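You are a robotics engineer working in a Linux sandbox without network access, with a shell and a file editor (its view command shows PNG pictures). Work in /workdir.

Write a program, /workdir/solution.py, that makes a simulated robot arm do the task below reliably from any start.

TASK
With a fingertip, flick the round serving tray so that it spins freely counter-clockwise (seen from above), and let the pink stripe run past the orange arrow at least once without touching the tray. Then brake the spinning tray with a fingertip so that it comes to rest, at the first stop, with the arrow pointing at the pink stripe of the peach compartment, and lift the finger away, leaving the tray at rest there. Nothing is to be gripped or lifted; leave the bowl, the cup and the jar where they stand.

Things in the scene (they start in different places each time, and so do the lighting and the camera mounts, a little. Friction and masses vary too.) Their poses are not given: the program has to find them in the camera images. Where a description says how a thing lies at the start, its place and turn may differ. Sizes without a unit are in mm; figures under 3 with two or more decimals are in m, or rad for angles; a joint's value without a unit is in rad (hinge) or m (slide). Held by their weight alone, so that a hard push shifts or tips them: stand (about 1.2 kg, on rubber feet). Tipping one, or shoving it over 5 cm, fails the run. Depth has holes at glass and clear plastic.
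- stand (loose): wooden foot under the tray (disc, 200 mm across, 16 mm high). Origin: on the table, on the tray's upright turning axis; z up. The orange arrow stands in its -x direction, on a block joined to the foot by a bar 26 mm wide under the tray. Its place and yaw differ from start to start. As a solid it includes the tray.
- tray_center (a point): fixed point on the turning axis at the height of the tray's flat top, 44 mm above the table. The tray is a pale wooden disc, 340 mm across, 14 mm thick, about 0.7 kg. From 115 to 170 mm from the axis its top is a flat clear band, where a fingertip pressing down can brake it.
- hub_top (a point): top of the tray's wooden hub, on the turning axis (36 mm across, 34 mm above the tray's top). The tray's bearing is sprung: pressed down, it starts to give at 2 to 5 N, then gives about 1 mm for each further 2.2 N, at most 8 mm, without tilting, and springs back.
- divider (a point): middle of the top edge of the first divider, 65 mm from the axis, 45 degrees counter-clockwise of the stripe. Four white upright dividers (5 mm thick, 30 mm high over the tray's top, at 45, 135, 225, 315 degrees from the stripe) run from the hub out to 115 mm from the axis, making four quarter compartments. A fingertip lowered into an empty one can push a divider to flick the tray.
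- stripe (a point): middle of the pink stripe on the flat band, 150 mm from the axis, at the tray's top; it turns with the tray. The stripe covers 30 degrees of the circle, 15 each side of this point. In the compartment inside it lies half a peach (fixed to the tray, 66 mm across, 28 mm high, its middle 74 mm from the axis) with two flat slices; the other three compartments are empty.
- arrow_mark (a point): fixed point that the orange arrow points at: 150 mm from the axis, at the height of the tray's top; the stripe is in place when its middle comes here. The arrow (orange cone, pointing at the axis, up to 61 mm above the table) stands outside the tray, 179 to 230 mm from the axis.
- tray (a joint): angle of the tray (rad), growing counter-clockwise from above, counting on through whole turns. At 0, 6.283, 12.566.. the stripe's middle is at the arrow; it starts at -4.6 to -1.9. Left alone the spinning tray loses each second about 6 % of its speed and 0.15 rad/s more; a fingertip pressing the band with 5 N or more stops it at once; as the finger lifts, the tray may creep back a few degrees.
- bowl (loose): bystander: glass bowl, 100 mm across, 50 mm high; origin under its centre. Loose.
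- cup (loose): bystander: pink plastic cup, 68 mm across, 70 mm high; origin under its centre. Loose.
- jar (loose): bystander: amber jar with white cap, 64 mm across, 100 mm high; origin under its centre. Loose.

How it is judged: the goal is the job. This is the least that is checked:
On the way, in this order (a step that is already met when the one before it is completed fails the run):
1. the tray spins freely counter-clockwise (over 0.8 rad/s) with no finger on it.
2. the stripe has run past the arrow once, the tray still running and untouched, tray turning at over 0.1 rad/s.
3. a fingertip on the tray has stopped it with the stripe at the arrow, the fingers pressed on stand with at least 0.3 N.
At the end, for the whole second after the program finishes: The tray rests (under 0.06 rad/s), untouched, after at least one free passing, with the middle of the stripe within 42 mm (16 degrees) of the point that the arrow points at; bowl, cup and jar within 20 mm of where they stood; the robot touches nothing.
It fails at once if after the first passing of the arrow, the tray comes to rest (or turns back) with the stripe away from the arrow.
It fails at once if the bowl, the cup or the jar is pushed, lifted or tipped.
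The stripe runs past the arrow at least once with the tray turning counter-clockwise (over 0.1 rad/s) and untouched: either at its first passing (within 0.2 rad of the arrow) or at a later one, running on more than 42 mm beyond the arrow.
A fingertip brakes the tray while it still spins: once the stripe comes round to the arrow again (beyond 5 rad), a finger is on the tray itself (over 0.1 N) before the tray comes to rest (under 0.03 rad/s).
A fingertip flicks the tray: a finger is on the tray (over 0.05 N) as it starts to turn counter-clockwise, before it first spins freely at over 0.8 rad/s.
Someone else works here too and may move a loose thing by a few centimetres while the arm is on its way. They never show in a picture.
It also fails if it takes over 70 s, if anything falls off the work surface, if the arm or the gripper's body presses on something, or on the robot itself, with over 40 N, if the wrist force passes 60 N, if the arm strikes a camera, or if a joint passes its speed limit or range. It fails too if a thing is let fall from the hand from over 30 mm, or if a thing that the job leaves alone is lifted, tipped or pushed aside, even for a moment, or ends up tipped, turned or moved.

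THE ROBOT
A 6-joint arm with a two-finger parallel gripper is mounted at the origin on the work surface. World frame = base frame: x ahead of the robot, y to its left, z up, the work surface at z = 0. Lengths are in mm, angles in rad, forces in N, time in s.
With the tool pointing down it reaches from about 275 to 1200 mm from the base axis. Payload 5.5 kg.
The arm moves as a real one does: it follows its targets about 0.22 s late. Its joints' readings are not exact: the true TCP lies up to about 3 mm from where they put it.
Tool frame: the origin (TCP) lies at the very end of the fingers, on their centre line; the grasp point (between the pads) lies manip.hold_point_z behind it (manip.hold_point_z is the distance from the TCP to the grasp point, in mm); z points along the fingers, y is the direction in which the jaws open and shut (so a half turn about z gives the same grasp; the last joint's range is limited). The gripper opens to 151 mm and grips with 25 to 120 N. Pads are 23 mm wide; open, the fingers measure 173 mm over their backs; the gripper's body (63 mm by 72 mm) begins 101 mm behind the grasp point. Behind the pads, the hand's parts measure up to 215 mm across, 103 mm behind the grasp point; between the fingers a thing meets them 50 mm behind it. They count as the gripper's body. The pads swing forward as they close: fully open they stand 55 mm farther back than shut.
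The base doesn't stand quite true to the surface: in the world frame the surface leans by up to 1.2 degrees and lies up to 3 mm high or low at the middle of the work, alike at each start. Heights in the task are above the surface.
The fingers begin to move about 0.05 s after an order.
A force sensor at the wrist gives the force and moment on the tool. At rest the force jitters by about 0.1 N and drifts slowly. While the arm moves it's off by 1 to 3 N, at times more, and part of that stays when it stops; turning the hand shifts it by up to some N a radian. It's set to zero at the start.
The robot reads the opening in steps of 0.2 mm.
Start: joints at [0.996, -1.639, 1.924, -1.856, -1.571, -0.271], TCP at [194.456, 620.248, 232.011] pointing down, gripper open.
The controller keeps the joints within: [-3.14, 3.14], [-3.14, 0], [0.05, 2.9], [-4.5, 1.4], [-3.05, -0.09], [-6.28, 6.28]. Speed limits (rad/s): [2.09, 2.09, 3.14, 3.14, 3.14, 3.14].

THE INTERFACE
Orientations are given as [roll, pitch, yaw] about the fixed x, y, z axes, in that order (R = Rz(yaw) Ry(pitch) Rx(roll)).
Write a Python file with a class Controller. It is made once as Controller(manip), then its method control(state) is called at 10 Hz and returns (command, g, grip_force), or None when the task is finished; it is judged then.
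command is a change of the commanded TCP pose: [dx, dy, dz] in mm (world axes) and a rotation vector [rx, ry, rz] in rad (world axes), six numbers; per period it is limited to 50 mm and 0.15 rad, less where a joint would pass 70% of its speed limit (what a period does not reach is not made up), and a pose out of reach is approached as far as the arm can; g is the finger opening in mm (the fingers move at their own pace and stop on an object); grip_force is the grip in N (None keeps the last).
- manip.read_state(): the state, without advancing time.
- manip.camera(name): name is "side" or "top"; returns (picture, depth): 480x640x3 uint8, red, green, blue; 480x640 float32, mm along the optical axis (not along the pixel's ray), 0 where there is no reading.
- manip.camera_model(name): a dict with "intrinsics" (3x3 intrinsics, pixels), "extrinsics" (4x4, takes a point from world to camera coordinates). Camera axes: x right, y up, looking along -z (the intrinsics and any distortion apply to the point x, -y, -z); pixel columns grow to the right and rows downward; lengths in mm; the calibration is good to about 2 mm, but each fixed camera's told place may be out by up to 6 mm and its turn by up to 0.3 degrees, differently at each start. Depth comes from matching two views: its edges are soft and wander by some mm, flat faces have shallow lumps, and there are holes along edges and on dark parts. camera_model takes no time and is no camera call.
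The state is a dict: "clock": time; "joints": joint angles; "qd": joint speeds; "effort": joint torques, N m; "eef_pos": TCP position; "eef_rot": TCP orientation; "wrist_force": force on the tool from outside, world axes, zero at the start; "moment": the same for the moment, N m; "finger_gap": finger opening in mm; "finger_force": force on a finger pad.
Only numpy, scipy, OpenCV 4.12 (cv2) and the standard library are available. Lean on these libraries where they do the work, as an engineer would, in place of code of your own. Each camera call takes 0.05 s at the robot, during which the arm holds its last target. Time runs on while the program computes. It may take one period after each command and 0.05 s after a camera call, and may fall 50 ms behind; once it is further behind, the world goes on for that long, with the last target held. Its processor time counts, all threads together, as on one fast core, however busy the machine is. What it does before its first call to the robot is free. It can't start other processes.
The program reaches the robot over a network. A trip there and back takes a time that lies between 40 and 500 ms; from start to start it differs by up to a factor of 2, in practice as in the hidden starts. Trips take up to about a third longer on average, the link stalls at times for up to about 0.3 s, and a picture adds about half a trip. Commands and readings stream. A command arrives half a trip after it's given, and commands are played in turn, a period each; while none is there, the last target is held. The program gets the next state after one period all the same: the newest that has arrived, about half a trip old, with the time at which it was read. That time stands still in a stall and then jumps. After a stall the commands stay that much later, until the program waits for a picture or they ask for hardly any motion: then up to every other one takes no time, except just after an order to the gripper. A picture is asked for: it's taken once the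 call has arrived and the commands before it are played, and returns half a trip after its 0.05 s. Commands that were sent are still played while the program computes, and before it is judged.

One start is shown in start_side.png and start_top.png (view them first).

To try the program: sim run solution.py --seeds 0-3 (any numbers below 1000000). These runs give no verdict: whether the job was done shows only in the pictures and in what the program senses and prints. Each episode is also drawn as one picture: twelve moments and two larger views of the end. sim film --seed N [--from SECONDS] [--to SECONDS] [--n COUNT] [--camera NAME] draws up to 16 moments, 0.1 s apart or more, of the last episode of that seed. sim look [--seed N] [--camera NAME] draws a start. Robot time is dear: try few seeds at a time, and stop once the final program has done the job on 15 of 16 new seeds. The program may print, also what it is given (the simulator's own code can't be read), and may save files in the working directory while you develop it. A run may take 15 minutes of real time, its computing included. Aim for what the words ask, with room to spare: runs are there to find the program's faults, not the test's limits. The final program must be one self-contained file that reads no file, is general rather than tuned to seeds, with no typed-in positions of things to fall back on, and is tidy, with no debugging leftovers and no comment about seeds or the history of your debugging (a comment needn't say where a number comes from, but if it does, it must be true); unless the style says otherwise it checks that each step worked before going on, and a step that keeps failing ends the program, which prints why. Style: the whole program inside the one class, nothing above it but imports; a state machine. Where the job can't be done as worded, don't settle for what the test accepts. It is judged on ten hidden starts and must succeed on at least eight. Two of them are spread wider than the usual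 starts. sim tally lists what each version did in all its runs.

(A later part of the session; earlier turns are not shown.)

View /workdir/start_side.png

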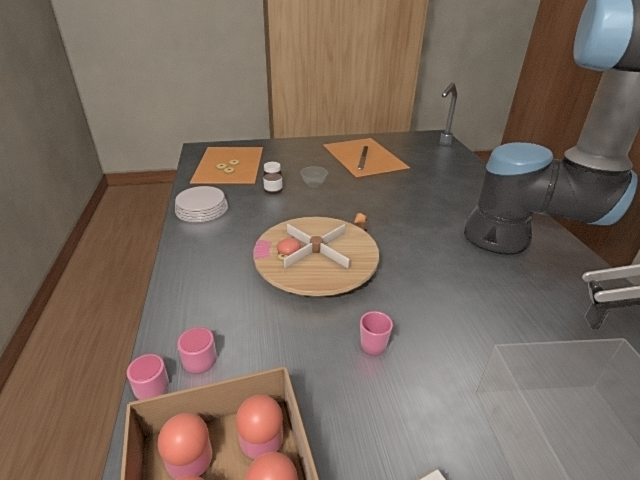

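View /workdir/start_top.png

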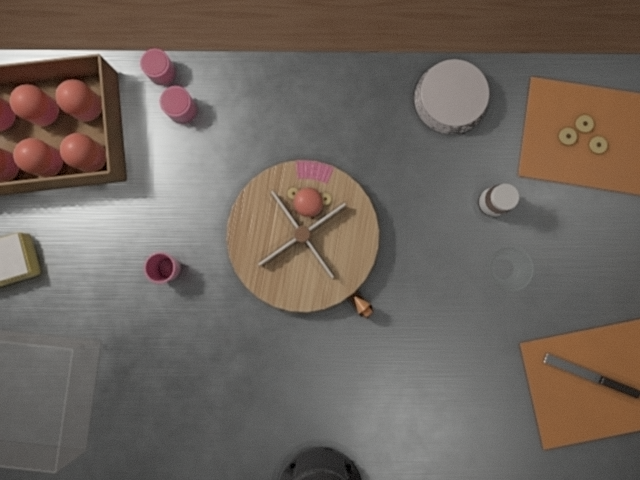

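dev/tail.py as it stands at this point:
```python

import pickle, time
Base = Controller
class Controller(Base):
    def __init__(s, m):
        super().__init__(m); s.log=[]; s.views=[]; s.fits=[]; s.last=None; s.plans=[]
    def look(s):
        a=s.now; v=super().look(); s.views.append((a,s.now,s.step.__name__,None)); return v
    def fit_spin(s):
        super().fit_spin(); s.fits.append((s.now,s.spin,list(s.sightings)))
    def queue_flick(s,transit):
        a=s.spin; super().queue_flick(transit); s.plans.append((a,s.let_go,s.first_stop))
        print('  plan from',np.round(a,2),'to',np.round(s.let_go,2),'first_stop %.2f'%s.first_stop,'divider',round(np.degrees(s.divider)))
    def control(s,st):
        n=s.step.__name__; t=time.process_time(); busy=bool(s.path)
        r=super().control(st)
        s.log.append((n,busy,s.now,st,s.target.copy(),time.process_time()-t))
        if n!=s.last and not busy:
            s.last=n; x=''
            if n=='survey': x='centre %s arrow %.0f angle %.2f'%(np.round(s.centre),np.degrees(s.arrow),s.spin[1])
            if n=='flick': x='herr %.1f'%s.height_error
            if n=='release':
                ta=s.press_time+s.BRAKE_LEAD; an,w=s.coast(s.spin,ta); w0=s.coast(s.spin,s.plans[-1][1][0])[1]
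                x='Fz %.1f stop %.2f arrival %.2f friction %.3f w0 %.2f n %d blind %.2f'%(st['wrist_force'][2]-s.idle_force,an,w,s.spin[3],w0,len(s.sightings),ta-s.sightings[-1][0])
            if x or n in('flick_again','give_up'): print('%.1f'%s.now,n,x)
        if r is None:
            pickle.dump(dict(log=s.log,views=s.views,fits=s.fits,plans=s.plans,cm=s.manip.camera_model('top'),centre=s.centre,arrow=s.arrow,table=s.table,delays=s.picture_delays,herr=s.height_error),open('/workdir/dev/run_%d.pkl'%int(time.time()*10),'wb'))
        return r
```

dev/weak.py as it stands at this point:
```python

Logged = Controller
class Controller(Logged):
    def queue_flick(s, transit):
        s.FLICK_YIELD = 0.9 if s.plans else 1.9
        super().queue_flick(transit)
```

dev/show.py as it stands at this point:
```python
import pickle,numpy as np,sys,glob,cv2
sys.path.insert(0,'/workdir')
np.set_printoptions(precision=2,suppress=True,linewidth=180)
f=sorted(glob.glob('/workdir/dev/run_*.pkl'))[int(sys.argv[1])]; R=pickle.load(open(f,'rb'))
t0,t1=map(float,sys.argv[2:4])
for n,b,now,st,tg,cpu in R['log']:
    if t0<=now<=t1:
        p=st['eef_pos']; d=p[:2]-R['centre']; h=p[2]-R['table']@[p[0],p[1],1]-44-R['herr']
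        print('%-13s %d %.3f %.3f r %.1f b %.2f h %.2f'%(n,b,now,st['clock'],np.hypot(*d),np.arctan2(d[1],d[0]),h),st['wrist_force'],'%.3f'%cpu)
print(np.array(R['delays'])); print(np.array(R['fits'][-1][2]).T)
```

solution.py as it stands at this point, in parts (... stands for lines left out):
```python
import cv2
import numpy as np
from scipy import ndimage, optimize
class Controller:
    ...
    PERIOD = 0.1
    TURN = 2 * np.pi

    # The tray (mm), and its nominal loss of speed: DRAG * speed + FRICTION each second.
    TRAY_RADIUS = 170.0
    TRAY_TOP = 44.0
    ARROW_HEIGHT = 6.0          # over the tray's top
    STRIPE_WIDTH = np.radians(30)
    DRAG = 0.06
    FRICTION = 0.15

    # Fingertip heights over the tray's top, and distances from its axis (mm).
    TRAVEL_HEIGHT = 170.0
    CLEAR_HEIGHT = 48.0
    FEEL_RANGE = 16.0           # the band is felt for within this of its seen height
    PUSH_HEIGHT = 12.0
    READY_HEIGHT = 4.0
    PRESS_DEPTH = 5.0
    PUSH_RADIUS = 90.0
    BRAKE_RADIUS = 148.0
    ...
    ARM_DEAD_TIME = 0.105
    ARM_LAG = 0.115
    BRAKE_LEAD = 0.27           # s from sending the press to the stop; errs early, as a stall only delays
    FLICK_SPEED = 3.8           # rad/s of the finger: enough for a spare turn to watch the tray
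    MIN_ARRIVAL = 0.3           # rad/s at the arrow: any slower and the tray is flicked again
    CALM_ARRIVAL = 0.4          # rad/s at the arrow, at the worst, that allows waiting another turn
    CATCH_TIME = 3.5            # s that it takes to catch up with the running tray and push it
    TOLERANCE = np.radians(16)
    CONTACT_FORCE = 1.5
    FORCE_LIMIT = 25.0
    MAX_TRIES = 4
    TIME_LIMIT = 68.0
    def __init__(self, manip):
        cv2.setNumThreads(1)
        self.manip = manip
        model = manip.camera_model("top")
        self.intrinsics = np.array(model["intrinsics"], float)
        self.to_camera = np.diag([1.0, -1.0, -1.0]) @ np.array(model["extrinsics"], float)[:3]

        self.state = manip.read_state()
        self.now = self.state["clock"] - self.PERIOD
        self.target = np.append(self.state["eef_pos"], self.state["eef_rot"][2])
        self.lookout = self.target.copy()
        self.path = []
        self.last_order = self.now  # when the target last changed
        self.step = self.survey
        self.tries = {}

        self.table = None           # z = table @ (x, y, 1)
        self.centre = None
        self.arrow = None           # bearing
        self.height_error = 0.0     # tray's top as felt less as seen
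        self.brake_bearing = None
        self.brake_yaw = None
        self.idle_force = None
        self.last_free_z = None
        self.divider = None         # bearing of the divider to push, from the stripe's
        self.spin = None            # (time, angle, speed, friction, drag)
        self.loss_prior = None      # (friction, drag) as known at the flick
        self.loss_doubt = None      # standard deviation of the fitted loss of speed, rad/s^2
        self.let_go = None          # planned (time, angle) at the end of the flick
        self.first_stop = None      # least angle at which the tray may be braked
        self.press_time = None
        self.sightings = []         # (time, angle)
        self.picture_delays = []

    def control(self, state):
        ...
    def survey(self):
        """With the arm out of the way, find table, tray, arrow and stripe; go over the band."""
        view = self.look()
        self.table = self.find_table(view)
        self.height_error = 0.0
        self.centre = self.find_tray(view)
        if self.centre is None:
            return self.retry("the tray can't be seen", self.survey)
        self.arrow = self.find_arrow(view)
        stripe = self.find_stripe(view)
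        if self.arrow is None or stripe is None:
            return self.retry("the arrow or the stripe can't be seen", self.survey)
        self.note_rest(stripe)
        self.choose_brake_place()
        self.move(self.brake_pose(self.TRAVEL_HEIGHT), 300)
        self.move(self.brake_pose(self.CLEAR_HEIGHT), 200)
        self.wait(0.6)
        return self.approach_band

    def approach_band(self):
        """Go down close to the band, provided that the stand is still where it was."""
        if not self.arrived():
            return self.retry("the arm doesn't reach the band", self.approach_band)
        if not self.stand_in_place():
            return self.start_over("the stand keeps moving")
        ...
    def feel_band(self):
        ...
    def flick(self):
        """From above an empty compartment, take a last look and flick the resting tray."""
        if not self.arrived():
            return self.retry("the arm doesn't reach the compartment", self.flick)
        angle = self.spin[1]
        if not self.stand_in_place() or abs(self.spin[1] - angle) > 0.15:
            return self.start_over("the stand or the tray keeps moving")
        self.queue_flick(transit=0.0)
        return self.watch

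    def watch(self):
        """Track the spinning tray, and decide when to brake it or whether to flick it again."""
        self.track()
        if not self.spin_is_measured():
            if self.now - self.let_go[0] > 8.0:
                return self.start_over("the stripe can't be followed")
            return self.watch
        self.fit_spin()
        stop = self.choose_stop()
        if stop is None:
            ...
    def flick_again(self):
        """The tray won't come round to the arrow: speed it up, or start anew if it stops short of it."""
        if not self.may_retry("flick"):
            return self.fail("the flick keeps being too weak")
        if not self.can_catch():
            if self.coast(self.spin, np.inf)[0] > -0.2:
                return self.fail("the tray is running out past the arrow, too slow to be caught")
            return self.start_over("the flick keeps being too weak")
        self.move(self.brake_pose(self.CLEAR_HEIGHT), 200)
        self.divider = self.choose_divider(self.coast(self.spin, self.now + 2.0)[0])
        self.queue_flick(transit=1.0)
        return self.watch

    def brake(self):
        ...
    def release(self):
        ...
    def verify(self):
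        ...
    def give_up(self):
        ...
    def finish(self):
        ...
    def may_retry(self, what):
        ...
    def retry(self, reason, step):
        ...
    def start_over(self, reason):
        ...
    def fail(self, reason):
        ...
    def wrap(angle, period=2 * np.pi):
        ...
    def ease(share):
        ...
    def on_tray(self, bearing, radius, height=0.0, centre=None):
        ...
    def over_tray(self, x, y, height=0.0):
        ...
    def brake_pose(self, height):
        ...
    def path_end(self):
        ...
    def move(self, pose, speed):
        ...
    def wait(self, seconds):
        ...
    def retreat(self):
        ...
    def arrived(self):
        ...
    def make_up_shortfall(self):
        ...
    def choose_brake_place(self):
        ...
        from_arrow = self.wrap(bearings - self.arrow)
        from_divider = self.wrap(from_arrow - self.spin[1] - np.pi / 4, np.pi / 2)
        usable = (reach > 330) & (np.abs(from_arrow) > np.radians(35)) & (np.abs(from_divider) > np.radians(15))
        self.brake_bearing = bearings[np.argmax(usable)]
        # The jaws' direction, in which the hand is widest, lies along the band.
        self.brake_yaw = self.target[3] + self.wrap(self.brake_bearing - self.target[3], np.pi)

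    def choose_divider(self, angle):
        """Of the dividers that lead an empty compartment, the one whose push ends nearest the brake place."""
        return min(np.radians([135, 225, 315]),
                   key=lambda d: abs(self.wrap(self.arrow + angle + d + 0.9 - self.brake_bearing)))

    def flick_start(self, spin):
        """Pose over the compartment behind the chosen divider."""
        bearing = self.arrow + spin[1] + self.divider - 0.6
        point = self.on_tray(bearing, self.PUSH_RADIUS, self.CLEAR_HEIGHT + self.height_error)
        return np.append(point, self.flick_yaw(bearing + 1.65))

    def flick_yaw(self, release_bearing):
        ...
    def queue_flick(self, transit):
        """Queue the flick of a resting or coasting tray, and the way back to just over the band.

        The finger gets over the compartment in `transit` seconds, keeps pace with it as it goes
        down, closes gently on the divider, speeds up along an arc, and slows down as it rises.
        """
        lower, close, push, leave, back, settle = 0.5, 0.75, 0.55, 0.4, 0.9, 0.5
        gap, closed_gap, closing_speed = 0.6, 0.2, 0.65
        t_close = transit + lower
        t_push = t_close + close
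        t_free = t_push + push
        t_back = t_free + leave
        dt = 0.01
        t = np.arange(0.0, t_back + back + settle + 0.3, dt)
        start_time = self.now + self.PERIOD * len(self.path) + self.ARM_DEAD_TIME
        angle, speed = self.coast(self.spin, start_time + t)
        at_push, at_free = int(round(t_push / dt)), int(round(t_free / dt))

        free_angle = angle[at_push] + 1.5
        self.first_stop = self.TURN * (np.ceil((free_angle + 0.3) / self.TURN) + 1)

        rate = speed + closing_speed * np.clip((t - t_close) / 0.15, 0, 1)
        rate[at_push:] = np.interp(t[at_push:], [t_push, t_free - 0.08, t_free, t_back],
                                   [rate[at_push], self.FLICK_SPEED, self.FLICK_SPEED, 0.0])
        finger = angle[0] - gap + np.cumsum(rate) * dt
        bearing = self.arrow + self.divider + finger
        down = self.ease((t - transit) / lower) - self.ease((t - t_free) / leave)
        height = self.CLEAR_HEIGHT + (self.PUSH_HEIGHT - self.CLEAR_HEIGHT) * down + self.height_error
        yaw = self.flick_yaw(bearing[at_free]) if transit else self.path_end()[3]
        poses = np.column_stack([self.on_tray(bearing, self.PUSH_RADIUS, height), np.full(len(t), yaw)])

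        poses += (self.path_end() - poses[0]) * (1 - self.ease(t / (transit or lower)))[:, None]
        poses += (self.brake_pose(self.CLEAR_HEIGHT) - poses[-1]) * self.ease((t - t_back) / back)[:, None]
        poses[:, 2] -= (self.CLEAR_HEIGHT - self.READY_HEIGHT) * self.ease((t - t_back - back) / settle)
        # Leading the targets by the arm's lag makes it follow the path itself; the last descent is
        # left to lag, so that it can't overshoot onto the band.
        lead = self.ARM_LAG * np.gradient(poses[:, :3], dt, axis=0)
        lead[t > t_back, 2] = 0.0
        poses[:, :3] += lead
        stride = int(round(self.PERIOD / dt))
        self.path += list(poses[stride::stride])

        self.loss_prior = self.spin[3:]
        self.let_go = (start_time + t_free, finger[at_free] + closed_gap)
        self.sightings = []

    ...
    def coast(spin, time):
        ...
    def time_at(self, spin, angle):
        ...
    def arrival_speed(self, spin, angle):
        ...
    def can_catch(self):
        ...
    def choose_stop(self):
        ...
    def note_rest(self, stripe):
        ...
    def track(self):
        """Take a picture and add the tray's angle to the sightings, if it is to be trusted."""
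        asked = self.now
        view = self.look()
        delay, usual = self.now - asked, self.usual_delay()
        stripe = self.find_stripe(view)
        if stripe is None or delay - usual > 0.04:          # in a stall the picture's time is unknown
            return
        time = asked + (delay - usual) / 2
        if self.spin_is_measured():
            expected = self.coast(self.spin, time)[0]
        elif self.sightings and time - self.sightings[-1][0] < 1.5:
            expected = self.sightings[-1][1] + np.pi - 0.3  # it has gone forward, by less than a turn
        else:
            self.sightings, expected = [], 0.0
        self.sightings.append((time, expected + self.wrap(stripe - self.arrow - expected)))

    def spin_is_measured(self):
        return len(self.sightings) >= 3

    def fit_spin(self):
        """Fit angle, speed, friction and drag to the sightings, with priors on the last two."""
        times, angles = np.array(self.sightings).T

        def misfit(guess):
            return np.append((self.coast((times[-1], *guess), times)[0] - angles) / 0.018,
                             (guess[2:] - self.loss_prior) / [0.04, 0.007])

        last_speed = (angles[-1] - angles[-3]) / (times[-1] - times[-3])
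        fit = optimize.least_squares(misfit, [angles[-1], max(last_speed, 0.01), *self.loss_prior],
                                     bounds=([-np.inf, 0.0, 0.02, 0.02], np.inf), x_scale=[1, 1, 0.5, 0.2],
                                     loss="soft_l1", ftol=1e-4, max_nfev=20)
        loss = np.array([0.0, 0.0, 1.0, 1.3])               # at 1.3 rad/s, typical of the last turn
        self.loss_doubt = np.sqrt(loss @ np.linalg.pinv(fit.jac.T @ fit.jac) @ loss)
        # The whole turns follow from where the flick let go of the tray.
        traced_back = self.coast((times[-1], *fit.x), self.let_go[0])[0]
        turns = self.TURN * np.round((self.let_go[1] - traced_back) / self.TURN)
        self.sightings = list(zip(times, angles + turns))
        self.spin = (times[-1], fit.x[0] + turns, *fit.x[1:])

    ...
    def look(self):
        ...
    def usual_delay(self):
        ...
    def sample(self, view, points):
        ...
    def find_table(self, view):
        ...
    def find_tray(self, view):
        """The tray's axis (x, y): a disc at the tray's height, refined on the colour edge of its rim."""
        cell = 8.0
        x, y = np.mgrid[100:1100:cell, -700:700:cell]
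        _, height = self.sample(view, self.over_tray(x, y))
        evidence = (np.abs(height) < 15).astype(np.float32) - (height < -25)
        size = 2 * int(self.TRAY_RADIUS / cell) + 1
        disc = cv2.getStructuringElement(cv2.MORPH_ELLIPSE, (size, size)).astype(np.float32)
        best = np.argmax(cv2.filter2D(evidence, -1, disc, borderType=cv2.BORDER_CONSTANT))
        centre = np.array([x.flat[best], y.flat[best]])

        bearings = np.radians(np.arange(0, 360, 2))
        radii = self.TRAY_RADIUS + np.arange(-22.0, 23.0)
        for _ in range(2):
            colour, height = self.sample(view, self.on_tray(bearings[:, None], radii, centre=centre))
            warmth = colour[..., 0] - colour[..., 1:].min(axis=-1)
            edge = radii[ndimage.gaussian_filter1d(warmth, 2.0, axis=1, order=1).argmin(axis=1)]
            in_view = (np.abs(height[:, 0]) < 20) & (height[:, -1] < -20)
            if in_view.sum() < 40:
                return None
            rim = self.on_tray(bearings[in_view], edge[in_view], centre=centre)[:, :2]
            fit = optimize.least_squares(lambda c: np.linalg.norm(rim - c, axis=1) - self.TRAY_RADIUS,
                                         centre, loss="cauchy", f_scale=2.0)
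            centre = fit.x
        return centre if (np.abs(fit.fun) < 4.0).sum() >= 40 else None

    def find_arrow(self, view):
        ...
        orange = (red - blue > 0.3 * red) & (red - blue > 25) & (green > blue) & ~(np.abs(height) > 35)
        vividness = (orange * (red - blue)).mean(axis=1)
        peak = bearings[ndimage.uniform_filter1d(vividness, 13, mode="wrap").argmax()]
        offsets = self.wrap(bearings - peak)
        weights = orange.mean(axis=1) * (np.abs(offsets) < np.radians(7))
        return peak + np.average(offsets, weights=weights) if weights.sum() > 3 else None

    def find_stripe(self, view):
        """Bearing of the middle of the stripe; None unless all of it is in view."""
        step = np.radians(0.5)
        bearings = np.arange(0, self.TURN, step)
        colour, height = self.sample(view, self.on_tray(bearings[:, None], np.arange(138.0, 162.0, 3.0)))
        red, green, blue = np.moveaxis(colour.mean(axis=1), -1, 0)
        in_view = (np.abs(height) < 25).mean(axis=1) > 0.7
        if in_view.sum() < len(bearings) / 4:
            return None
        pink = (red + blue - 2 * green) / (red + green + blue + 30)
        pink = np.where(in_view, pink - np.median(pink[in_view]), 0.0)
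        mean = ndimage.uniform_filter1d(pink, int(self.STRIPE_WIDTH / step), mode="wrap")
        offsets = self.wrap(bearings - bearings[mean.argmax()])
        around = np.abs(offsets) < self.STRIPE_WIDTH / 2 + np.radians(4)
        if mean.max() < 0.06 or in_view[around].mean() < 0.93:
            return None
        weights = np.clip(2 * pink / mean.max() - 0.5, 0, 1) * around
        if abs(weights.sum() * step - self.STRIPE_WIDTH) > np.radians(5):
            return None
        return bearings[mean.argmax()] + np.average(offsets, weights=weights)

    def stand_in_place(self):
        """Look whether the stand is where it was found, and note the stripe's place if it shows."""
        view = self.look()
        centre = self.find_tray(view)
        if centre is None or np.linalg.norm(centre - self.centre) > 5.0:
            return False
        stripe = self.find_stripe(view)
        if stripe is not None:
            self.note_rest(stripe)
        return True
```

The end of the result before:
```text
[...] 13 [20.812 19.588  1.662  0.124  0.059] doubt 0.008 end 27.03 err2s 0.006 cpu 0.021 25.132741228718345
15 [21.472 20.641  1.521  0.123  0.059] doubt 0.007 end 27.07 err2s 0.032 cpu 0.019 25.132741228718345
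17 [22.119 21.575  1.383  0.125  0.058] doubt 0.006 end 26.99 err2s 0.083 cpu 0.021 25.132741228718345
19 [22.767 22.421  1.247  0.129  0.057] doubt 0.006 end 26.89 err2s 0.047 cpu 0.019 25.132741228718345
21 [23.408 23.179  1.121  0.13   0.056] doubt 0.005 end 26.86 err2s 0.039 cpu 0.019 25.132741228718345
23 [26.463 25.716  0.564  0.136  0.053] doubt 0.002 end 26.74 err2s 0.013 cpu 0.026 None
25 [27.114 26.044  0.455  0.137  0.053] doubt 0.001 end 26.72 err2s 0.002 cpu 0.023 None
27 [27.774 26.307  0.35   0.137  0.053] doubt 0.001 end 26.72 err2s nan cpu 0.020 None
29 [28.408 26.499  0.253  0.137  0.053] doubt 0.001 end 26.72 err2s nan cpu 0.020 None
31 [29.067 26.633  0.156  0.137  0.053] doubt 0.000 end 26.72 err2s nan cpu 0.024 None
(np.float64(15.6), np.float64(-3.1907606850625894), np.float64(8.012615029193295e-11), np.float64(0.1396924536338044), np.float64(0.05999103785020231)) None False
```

```bash
cd /workdir; python3 - <<'E'
s=open('solution.py').read()
def rep(a,b,n=1):
    global s
    assert s.count(a)==n,(s.count(a),a); s=s.replace(a,b)
def between(a,b,new):
    global s
    i=s.index(a); j=s.index(b,i); s=s[:i]+new+s[j:]
rep("        self.queue_flick(transit=0.0)\n        return self.watch\n",'''        self.queue_flick(transit=0.0)
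        return self.glance

    def glance(self):
        """Sight the stripe early, which helps to tell the friction; then go to just over the band."""
        self.track()
        if not self.sightings:
            self.track()
        self.move(self.brake_pose(self.CLEAR_HEIGHT), 230)
        self.wait(0.1)
        self.move(self.brake_pose(self.READY_HEIGHT), 120)
        return self.watch
''')
rep("        self.queue_flick(transit=1.0)\n        return self.watch\n","        self.queue_flick(transit=1.0)\n        return self.glance\n")
rep("coasting tray, and the way back to just over the band.","coasting tray.")
rep("lower, close, push, leave, back, settle = 0.5, 0.75, 0.55, 0.4, 0.9, 0.5","lower, close, push, leave = 0.5, 0.75, 0.55, 0.4            # durations of the phases")
rep("t_back = t_free + leave","t_end = t_free + leave")
rep("np.arange(0.0, t_back + back + settle + 0.3, dt)","np.arange(0.0, t_end + 3 * dt, dt)")
rep("t_free, t_back],","t_free, t_end],")
between("        poses += (self.brake_pose(self.CLEAR","        stride =",'''        # Leading the targets by the arm's lag makes it follow the path itself.
        poses[:, :3] += self.ARM_LAG * np.gradient(poses[:, :3], dt, axis=0)
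''')
rep("self.sightings = []         # (time, angle)","self.sightings = []         # (time, angle without its whole turns)")
between("        time = asked + (delay","    def fit_spin",'''        self.sightings.append((asked + (delay - usual) / 2, stripe - self.arrow))

    def spin_is_measured(self):
        """Whether there are enough sightings, two of them less than a turn apart."""
        return len(self.sightings) >= 3 and np.diff([time for time, _ in self.sightings]).min() < 1.2

    def rough_spin(self, times, angles):
        """The spin according to the two sightings that are closest in time."""
        i = np.diff(times).argmin()
        advance = max((angles[i + 1] - angles[i] + 0.3) % self.TURN - 0.3, 0.0)
        return (times[i:i + 2].mean(), angles[i] + advance / 2, advance / (times[i + 1] - times[i]),
                *self.loss_prior)

''')
between("        def misfit","                                     bounds",'''        fitted_before = self.spin[0] > self.let_go[0]
        known = self.spin if fitted_before else self.rough_spin(times, angles)
        angle, speed = self.coast(known, times[-1])

        def misfit(guess):
            return np.append(self.wrap(self.coast((times[-1], *guess), times)[0] - angles) / 0.018,
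                             (guess[2:] - self.loss_prior) / [0.04, 0.007])

        fit = optimize.least_squares(misfit, [angle, max(speed, 0.01), *known[3:]],
''')
rep("max_nfev=20","max_nfev=40")
rep("        self.sightings = list(zip(times, angles + turns))\n","")
open('solution.py','w').write(s)
t=open('dev/tail.py').read()
t=t.replace("n %d blind %.2f'%(","n %d blind %.2f first %.2f drag %.3f'%(").replace("ta-s.sightings[-1][0])","ta-s.sightings[-1][0],s.sightings[0][0]-s.let_go[0],s.spin[4])")
open('dev/tail.py','w').write(t)
open('dev/weak.py','w').write('''
Logged = Controller
class Controller(Logged):
    def queue_flick(s, transit):
        s.FLICK_SPEED = 3.8 if s.plans else 2.1
        super().queue_flick(transit)
''')
E
cat solution.py dev/tail.py > dev/logged.py; cat dev/logged.py dev/weak.py > dev/logged_weak.py; sim run dev/logged.py --seeds 107;  sim run dev/logged.py --seeds 6; sim run dev/logged_weak.py --seeds 7
```

```text
seed 107: ran (25.52 s)
  peaks (forces smoothed over 0.04 s; joint_speed as a share of its limit): {'wrist_N': 7.9, 'joint_speed': 0.42}
  printed:
    0.2 survey centre [608. -72.] arrow 216 angle -3.26
      plan from [ 9.68 -3.26  0.    0.15  0.06] to [11.58 -1.85] first_stop 6.28 divider 135
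    9.7 flick herr 3.3
    18.9 release Fz 6.4 stop 12.57 arrival 1.27 friction 0.169 w0 3.21 n 7 blind 1.66 first 2.87 drag 0.061
    Done: the tray rests with the stripe -10.2 degrees from the arrow.
seed 107 drawn, picture: /workdir/pics/film_34_107.png
1 run
seed 6: ran (33.16 s)
  peaks (forces smoothed over 0.04 s; joint_speed as a share of its limit): {'wrist_N': 6.89, 'joint_speed': 0.37}
  printed:
    0.2 survey centre [ 601. -119.] arrow 170 angle -1.93
      plan from [11.18 -1.93  0.    0.15  0.06] to [13.09 -0.52] first_stop 6.28 divider 315
    11.2 flick herr -1.5
    26.4 release Fz 5.8 stop 25.13 arrival 0.73 friction 0.134 w0 3.81 n 23 blind 1.79 first 0.66 drag 0.054
    Done: the tray rests with the stripe -3.3 degrees from the arrow.
seed 6 drawn, picture: /workdir/pics/film_35_6.png
1 run
seed 7: ran (17.84 s)
  peaks (forces smoothed over 0.04 s; joint_speed as a share of its limit): {'wrist_N': 4.79, 'joint_speed': 0.33}
  printed:
    0.2 survey centre [589. 153.] arrow 158 angle -3.78
      plan from [ 9.75 -3.78  0.    0.15  0.06] to [11.66 -2.92] first_stop 6.28 divider 225
    9.8 flick herr -0.1
    Failed: the tray is running out past the arrow, too slow to be caught.
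    15.9 flick_again 
    16.0 give_up 
seed 7 drawn, picture: /workdir/pics/film_36_7.png
1 run
```

```bash
cd /workdir; cp solution.py dev/old.py; python3 - <<'E'
s=open('solution.py').read()
i=s.index("    def find_stripe"); j=s.index("    def stand_in_place")
s=s[:i]+'''    def find_stripe(self, view):
        """Bearing of the middle of the stripe, which may itself be hidden by the arm.

        The white dividers give it to within quarter turns; the pink of stripe and peach, or the
        lack of it in the other three compartments, picks the quarter.
        """
        bearings = np.radians(np.arange(0, 360, 0.5))
        points = self.on_tray(bearings[:, None], np.arange(50.0, 110.0, 3.0), self.DIVIDER_HEIGHT / 2)
        colour, height = self.sample(view, points)
        in_view = ndimage.uniform_filter((np.abs(height) < 40).astype(float), (15, 3), mode="wrap") > 0.85
        count = in_view.reshape(4, -1, in_view.shape[1]).sum(axis=(0, 2))
        if count.min() < 12:
            return None
        paleness = colour.min(axis=-1) / (colour.max(axis=-1) + 1)
        paleness = np.clip(paleness - np.median(paleness[in_view]), 0, None) * in_view
        profile = paleness.reshape(4, -1, in_view.shape[1]).sum(axis=(0, 2)) / count
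        smooth = ndimage.gaussian_filter1d(profile, 3.0, mode="wrap")
        if smooth.max() - np.median(smooth) < 0.05:
            return None
        peak = bearings[smooth.argmax()]
        offsets = self.wrap(bearings[:len(profile)] - peak, np.pi / 2)
        weights = np.clip(smooth - (smooth.max() + np.median(smooth)) / 2, 0, None) * (np.abs(offsets) < 0.15)
        middles = peak + np.average(offsets, weights=weights) + np.radians([45, 135, 225, 315])

        across, radii = np.meshgrid(np.radians(np.arange(-12, 13, 2)), np.r_[56:92:3, 138:162:3])
        colour, height = self.sample(view, self.on_tray(middles[:, None] + across.ravel(), radii.ravel()))
        red, green, blue = np.moveaxis(colour, -1, 0)
        pink = (red + blue - 2 * green) / (red + green + blue + 30)
        in_view = np.abs(height - 10) < 35
        wood = np.percentile(pink[in_view], 30) if in_view.any() else 0.0
        votes = (np.where(pink > wood + 0.06, 1.0, -1.0) * in_view).mean(axis=1)
        second, first = np.sort(votes)[-2:]
        return middles[votes.argmax()] if first > -0.1 and first - second > 0.2 else None

'''+s[j:]
s=s.replace("    STRIPE_WIDTH = np.radians(30)\n","    DIVIDER_HEIGHT = 30.0\n")
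open('solution.py','w').write(s)
E
cat > dev/cmp.py <<'E'
import pickle,glob,numpy as np,time,sys
sys.path[:0]=['/workdir','/workdir/dev']
np.set_printoptions(precision=3,suppress=True,linewidth=200)
from solution import Controller as C
from old import Controller as O
for f in sorted(glob.glob('/workdir/dev/run_*.pkl')):
    R=pickle.load(open(f,'rb'))
    if R['views'][0][3] is None: continue
    class M:
        def camera_model(s,n): return R['cm']
        def read_state(s): return R['log'][0][3]
    c=C(M()); o=O(M())
    for x in(c,o): x.table,x.centre,x.arrow=R['table'],R['centre'],R['arrow']
    k=max(i for i,v in enumerate(R['views']) if v[2]=='survey'); d=[]; hid=[]; none=[]; sp=(*R['fits'][-1][1],.06)
    for a,b,n,v in R['views'][k:]:
        t=time.process_time(); s=c.find_stripe(v); t=time.process_time()-t; s0=o.find_stripe(v)
        if s is None: none.append(n)
        elif s0 is not None: d.append(c.wrap(s-s0))
        elif n=='watch' and a>R['plans'][-1][1][0]: hid.append(c.wrap(s-c.arrow-c.coast(sp,a)[0]))
        elif n!='watch': hid.append(c.wrap(s-c.arrow-R['plans'][0][0][1]))
    d=np.array(d); print('n',len(d),'mean %.3f sd %.3f max %.3f'%(d.mean(),d.std(),abs(d).max()),'hidden',np.array(hid),'none',none,'cpu %.3f'%t)
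E
OPENBLAS_NUM_THREADS=1 python3 dev/cmp.py
```

```text
n 9 mean 0.001 sd 0.004 max 0.008 hidden [0.02  0.007] none [] cpu 0.004
n 7 mean -0.003 sd 0.004 max 0.008 hidden [] none ['flick'] cpu 0.006
n 11 mean 0.002 sd 0.002 max 0.006 hidden [-0.001] none [] cpu 0.006
n 10 mean -0.000 sd 0.004 max 0.006 hidden [-0.052] none [] cpu 0.005
n 19 mean 0.001 sd 0.002 max 0.003 hidden [0.022 0.004 0.003] none ['flick'] cpu 0.004
n 6 mean -0.001 sd 0.004 max 0.006 hidden [-0.039 -0.113 -0.069 -0.06  -0.033 -0.018] none [] cpu 0.006
n 19 mean -0.005 sd 0.004 max 0.011 hidden [ 0.081 -0.041  0.002] none ['flick'] cpu 0.006
n 19 mean 0.002 sd 0.002 max 0.006 hidden [-0.011 -0.01  -0.006] none [] cpu 0.006
n 15 mean 0.001 sd 0.002 max 0.004 hidden [0.017 0.047] none ['flick'] cpu 0.006
n 11 mean -0.003 sd 0.002 max 0.006 hidden [ 0.229 -0.013] none ['flick'] cpu 0.006
n 14 mean 0.002 sd 0.006 max 0.011 hidden [-0.045 -0.027  0.008  0.023] none [] cpu 0.004
```

```bash
cd /workdir; python3 - <<'E'
import pickle,glob,numpy as np,cv2
np.set_printoptions(precision=2,suppress=True,linewidth=200)
src=open('solution.py').read().replace("        if count.min() < 12:","        print('count',count.min(),count.mean())\n        if count.min() < 12:").replace("        second, first =","        print('votes',votes)\n        second, first =")
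g={}; exec(src,g); C=g['Controller']; ims=[]
for f in sorted(glob.glob('/workdir/dev/run_*.pkl')):
    R=pickle.load(open(f,'rb'))
    if R['views'][0][3] is None: continue
    class M:
        def camera_model(s,n): return R['cm']
        def read_state(s): return R['log'][0][3]
    c=C(M()); c.table,c.centre,c.arrow=R['table'],R['centre'],R['arrow']
    v=[v for v in R['views'] if v[2]=='flick'][-1][3]; s=c.find_stripe(v); print('->',None if s is None else c.wrap(s-c.arrow-R['plans'][0][0][1])); ims.append(v[0][100:420,130:480,::-1])
ims+=[ims[0]*0]*(12-len(ims)); cv2.imwrite('pics/m.png',np.vstack([np.hstack(ims[i:i+4]) for i in(0,4,8)]))
E
```

View /workdir/pics/m.png

```text
count 61 69.17777777777778
votes [ 1.   -0.51 -1.   -0.99]
-> 0.000723184351128392
count 17 20.616666666666667
votes [ 0.    0.   -1.   -0.09]
-> None
count 43 46.205555555555556
votes [ 0.   -0.18  0.98 -0.99]
-> 0.0061624735049630175
count 40 43.9
votes [-0.2 -0.5  1.  -1. ]
-> -0.00485402281963232
count 20 25.805555555555557
votes [ 0.    0.   -0.92 -0.04]
-> None
count 62 70.77222222222223
votes [-0.39 -0.64  1.   -0.99]
-> -0.006312540963289592
count 11 16.544444444444444
-> None
count 20 31.32777777777778
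votes [-0.44  0.   -0.05  1.  ]
-> 0.0064603252440775805
count 21 29.63888888888889
votes [-0.13  0.    0.   -0.99]
-> None
count 0 5.561111111111111
-> None
count 15 24.82777777777778
votes [ 0.66  0.   -0.4  -0.8 ]
-> 0.008967839358499319
```

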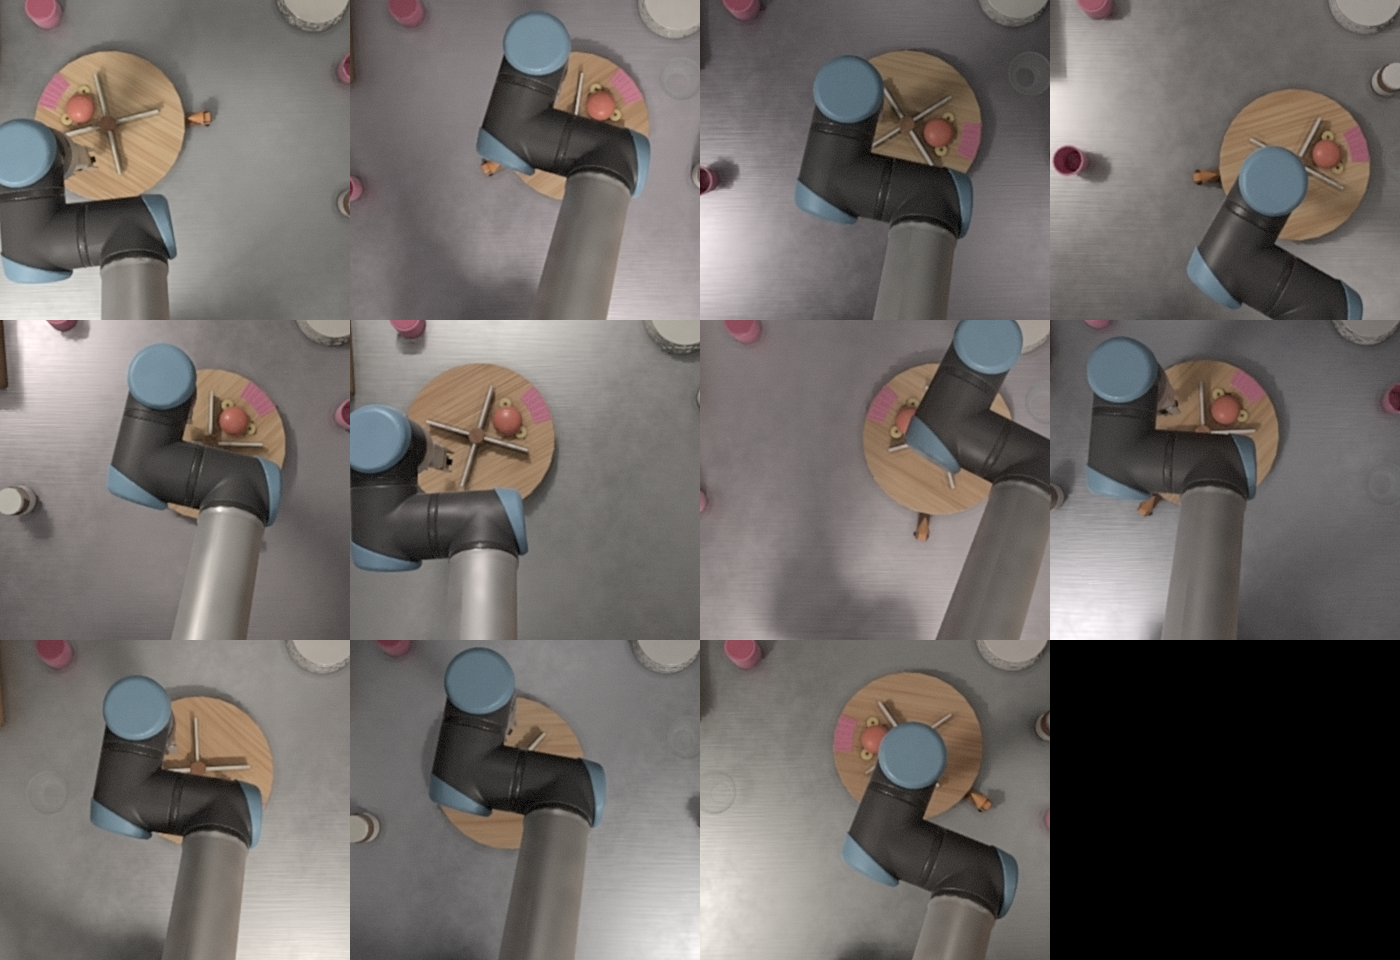

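```bash
cd /workdir; python3 - <<'E'
s=open('solution.py').read()
def rep(a,b,n=1):
    global s
    assert s.count(a)==n,(s.count(a),a); s=s.replace(a,b)
def between(a,b,new):
    global s
    i=s.index(a); j=s.index(b,i); s=s[:i]+new+s[j:]
between("    def find_stripe","    def stand_in_place",'''    def find_divider(self, view):
        """Bearing of a divider, from the paleness of all four folded into one quarter turn."""
        bearings = np.radians(np.arange(0, 360, 0.5))
        radii = np.arange(50.0, 110.0, 3.0)
        colour, height = self.sample(view, self.on_tray(bearings[:, None], radii, self.DIVIDER_HEIGHT / 2))
        in_view = ndimage.uniform_filter((np.abs(height) < 40).astype(float), (15, 3), mode="wrap") > 0.85
        count = in_view.reshape(4, -1, len(radii)).sum(axis=(0, 2))
        if count.min() < 12:
            return None
        paleness = colour.min(axis=-1) / (colour.max(axis=-1) + 1)
        paleness = np.clip(paleness - np.median(paleness[in_view]), 0, None) * in_view
        profile = paleness.reshape(4, -1, len(radii)).sum(axis=(0, 2)) / count
        profile = ndimage.gaussian_filter1d(profile - np.median(profile), 3.0, mode="wrap")
        if profile.max() < 0.05:
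            return None
        peak = bearings[profile.argmax()]
        offsets = self.wrap(bearings[:len(profile)] - peak, np.pi / 2)
        weights = np.clip(profile - profile.max() / 2, 0, None) * (np.abs(offsets) < 0.15)
        return peak + np.average(offsets, weights=weights)

    def find_stripe(self, view):
        """Bearing of the middle of the stripe, even while the arm hides it; None if it is in doubt.

        The dividers give it to within quarter turns. The pink of stripe and peach, or the lack of
        it in the other three compartments, picks the quarter.
        """
        divider = self.find_divider(view)
        if divider is None:
            return None
        bearings = divider + np.radians(np.arange(1, 360, 2))
        radii = np.r_[56:92:3, 138:162:3]
        colour, height = self.sample(view, self.on_tray(bearings[:, None], radii))
        red, green, blue = np.moveaxis(colour, -1, 0)
        pink = (red + blue - 2 * green) / (red + green + blue + 30)
        in_view = np.abs(height - 10) < 35
        votes = np.where(pink > np.percentile(pink[in_view], 30) + 0.06, 1.0, -1.0) * in_view
        votes = votes.reshape(4, 45, -1)[:, 16:29].mean(axis=(1, 2))    # the middle of each quarter
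        second, first = np.sort(votes)[-2:]
        if first < -0.1 or first - second < 0.2:
            return None
        return divider + np.pi / 4 + votes.argmax() * np.pi / 2

''')
between("    def choose_divider","    def flick_start",'''    def choose_divider(self, angle):
        """Of the dividers that lead an empty compartment, the one nearest the robot: the arm hides least there."""
        toward_base = np.arctan2(-self.centre[1], -self.centre[0])
        return min(np.radians([135, 225, 315]), key=lambda d: abs(self.wrap(self.arrow + angle + d - toward_base)))

''')
open('solution.py','w').write(s)
E
OPENBLAS_NUM_THREADS=1 python3 dev/cmp.py; python3 - <<'E'
import pickle,glob,numpy as np,cv2
np.set_printoptions(precision=2,suppress=True,linewidth=200)
src=open('solution.py').read().replace("        return centre if (np.abs","        print('rays',in_view.sum(),(np.abs(fit.fun) < 4.0).sum(),end=' ')\n        return centre if (np.abs")
g={}; exec(src,g); C=g['Controller']
for f in sorted(glob.glob('/workdir/dev/run_*.pkl')):
    R=pickle.load(open(f,'rb'))
    if R['views'][0][3] is None: continue
    class M:
        def camera_model(s,n): return R['cm']
        def read_state(s): return R['log'][0][3]
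    c=C(M()); c.table,c.centre,c.arrow=R['table'],R['centre'],R['arrow']
    for n in('approach_band','flick'):
        v=[v for v in R['views'] if v[2]==n][-1][3]; print(c.find_tray(v)-c.centre,end='   ')
    print()
E
```

```text
n 9 mean 0.001 sd 0.004 max 0.008 hidden [0.02  0.007] none [] cpu 0.006
n 8 mean -0.004 sd 0.005 max 0.015 hidden [] none [] cpu 0.006
n 11 mean 0.002 sd 0.002 max 0.006 hidden [-0.001] none [] cpu 0.006
n 10 mean -0.000 sd 0.004 max 0.006 hidden [-0.052] none [] cpu 0.006
n 20 mean 0.002 sd 0.003 max 0.013 hidden [0.022 0.004 0.003] none [] cpu 0.004
n 6 mean -0.001 sd 0.004 max 0.006 hidden [-0.039 -0.113 -0.069 -0.06  -0.033 -0.018] none [] cpu 0.004
n 19 mean -0.005 sd 0.004 max 0.011 hidden [ 0.081 -0.041  0.002] none ['flick'] cpu 0.004
n 19 mean 0.002 sd 0.002 max 0.006 hidden [-0.011 -0.01  -0.006] none [] cpu 0.004
n 15 mean 0.001 sd 0.002 max 0.004 hidden [0.017 0.047] none ['flick'] cpu 0.004
n 11 mean -0.003 sd 0.002 max 0.006 hidden [ 0.229 -0.013] none ['flick'] cpu 0.004
n 14 mean 0.002 sd 0.006 max 0.011 hidden [-0.045 -0.027  0.008  0.023] none [] cpu 0.004
rays 137 137 [-0.86  0.43]   rays 107 107 [-1.17  0.8 ]   
rays 142 142 [-0.38  0.02]   rays 57 57 [0.06 0.54]   
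rays 142 139 [-0.91 -0.63]   rays 74 74 [-0.92  1.59]   
rays 147 146 [-1.54 -0.14]   rays 138 137 [-1.37  0.96]   
rays 145 145 [-0.23  0.03]   rays 53 53 [-0.48  0.73]   
rays 139 139 [-1.18  0.33]   rays 101 101 [-1.51  1.16]   
rays 141 141 [-0.54  0.73]   rays 97 97 [ 0.25 -1.68]   
rays 144 144 [-0.43  0.2 ]   rays 75 75 [-1.05  0.75]   
rays 148 148 [-0.71 -0.04]   rays 61 61 [-0.89  0.78]   
rays 148 147 [-1.06  0.23]   rays 55 55 [2.13 3.19]   
rays 140 140 [-0.18  0.02]   rays 139 139 [-0.17  0.11]
```

```bash
cd /workdir; sed -i 's/in_view.sum() < 40:/in_view.sum() < 25:/; s/< 4.0).sum() >= 40 else/< 4.0).sum() >= 25 else/; s/centre - self.centre) > 5.0/centre - self.centre) > 8.0/' solution.py; cat solution.py dev/tail.py > dev/logged.py; cat dev/logged.py dev/weak.py > dev/logged_weak.py; sim run dev/logged.py --seeds 107; sim run dev/logged_weak.py --seeds 7
```

```text
seed 107: ran (25.67 s)
  peaks (forces smoothed over 0.04 s; joint_speed as a share of its limit): {'wrist_N': 7.92, 'joint_speed': 0.42}
  printed:
    0.2 survey centre [608. -72.] arrow 216 angle -3.26
      plan from [ 9.68 -3.26  0.    0.15  0.06] to [11.58 -1.85] first_stop 6.28 divider 135
    9.7 flick herr 3.3
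    19.1 release Fz 6.6 stop 12.57 arrival 1.07 friction 0.214 w0 3.42 n 13 blind 1.18 first 0.29 drag 0.065
    Done: the tray rests with the stripe -0.6 degrees from the arrow.
seed 107 drawn, picture: /workdir/pics/film_37_107.png
1 run
seed 7: ran (30.09 s)
  peaks (forces smoothed over 0.04 s; joint_speed as a share of its limit): {'wrist_N': 7.08, 'joint_speed': 0.33}
  printed:
    0.2 survey centre [589. 153.] arrow 158 angle -3.79
      plan from [ 9.75 -3.79  0.    0.15  0.06] to [11.66 -2.93] first_stop 6.28 divider 225
    9.8 flick herr -0.1
      plan from [13.87  0.2   1.15  0.15  0.06] to [17.4   4.24] first_stop 12.57 divider 225
    14.2 flick_again 
    23.9 release Fz 5.9 stop 18.85 arrival 1.73 friction 0.150 w0 3.45 n 7 blind 1.50 first 2.22 drag 0.060
    Done: the tray rests with the stripe -11.6 degrees from the arrow.
seed 7 drawn, picture: /workdir/pics/film_38_7.png
1 run
```

```bash
cd /workdir; python3 - <<'E'
import pickle,glob,numpy as np
np.set_printoptions(precision=3,suppress=True,linewidth=180)
from solution import Controller as C
R=pickle.load(open(sorted(glob.glob('dev/run_*.pkl'))[-1],'rb')); c=C.__new__(C)
print([(n,round(a,2),round(b-a,2)) for a,b,n,_ in R['views']],np.percentile(R['delays'],35))
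for t,sp,si in R['fits']:
    s=np.array(si); print(round(t,2),np.array(sp),s[:,0],c.wrap(s[:,1]-c.coast(sp,s[:,0])[0]))
E
python3 dev/show.py -1 21.6 23.9 | head -24
```

```text
[('survey', 0.0, 0.17), ('approach_band', 3.48, 0.22), ('flick', 9.51, 0.24), ('glance', 11.96, 0.43), ('glance', 12.38, 0.24), ('watch', 13.53, 0.23), ('watch', 13.87, 0.22), ('glance', 17.7, 0.27), ('glance', 17.98, 0.23), ('watch', 19.61, 0.25), ('watch', 19.96, 0.22), ('watch', 20.28, 0.22), ('watch', 20.61, 0.23), ('watch', 20.94, 0.23), ('watch', 21.28, 0.21), ('watch', 21.58, 0.22), ('watch', 21.93, 0.29), ('verify', 28.23, 0.29), ('verify', 28.52, 0.22)] 0.2249999999999987
14.09 [13.866  0.201  1.152  0.153  0.06 ] [12.388 13.534 13.866] [-0.001  0.003 -0.002]
20.5 [20.279 12.94   2.516  0.149  0.06 ] [19.617 19.956 20.279] [ 0.007 -0.021  0.008]
20.84 [20.612 13.78   2.446  0.143  0.059] [19.617 19.956 20.279 20.612] [ 0.013 -0.023 -0.003  0.008]
21.18 [20.944 14.54   2.306  0.16   0.061] [19.617 19.956 20.279 20.612 20.944] [ 0.004 -0.024  0.006  0.03  -0.014]
21.48 [21.267 15.257  2.194  0.168  0.061] [19.617 19.956 20.279 20.612 20.944 21.267] [ 0.002 -0.024  0.007  0.034 -0.006 -0.005]
21.81 [21.583 15.961  2.132  0.15   0.06 ] [19.617 19.956 20.279 20.612 20.944 21.267 21.583] [ 0.004 -0.022  0.009  0.032 -0.013 -0.02   0.012]
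22.23 [21.583 15.961  2.132  0.15   0.06 ] [19.617 19.956 20.279 20.612 20.944 21.267 21.583] [ 0.004 -0.022  0.009  0.032 -0.013 -0.02   0.012]
watch         0 21.808 21.583 r 148.0 b -2.89 h 4.01 [ 0.03 -0.22  0.13] 0.052
watch         0 22.225 21.933 r 148.0 b -2.89 h 4.01 [ 0.05 -0.17  0.13] 0.046
brake         0 22.325 22.325 r 148.0 b -2.89 h 4.01 [ 0.01 -0.32  0.08] 0.000
brake         0 22.425 22.417 r 148.0 b -2.89 h 4.00 [ 0.11 -0.15  0.08] 0.000
brake         0 22.525 22.508 r 148.0 b -2.89 h 4.00 [-0.08 -0.24  0.14] 0.000
brake         0 22.625 22.617 r 148.0 b -2.89 h 4.01 [ 0.04 -0.23  0.11] 0.000
brake         0 22.725 22.700 r 148.0 b -2.89 h 4.00 [ 0.11 -0.27  0.03] 0.000
release       1 22.825 22.817 r 148.0 b -2.89 h 3.99 [ 0.   -0.22  0.13] 0.000
release       1 22.925 22.908 r 148.0 b -2.89 h 4.00 [ 0.04 -0.11  0.17] 0.000
release       1 23.025 23.025 r 148.0 b -2.89 h 3.68 [-0.1  -0.23  0.2 ] 0.001
release       1 23.125 23.117 r 147.8 b -2.89 h 1.79 [-0.09 -0.05  0.26] 0.000
release       1 23.225 23.200 r 147.9 b -2.89 h -0.95 [ 0.4  -1.65  1.76] 0.000
release       1 23.325 23.325 r 148.0 b -2.89 h -3.37 [-2.29 -1.01  4.39] 0.000
release       1 23.425 23.408 r 148.0 b -2.89 h -4.11 [-2.91 -1.    5.33] 0.000
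release       1 23.525 23.492 r 148.0 b -2.89 h -4.49 [-3.41 -0.96  5.69] 0.000
release       1 23.625 23.600 r 148.0 b -2.89 h -4.71 [-3.47 -1.07  5.87] 0.000
release       1 23.725 23.717 r 148.0 b -2.89 h -4.80 [-3.56 -1.17  5.91] 0.000
release       1 23.825 23.817 r 148.0 b -2.89 h -4.83 [-3.63 -1.03  5.93] 0.000
[0.17 0.22 0.24 0.43 0.24 0.23 0.22 0.27 0.23 0.25 0.22 0.22 0.23 0.23 0.21 0.22 0.29 0.29 0.22]
[[19.62 19.96 20.28 20.61 20.94 21.27 21.58]
 [-1.35 -0.48  0.38  1.22  1.96  2.69  3.41]]
```

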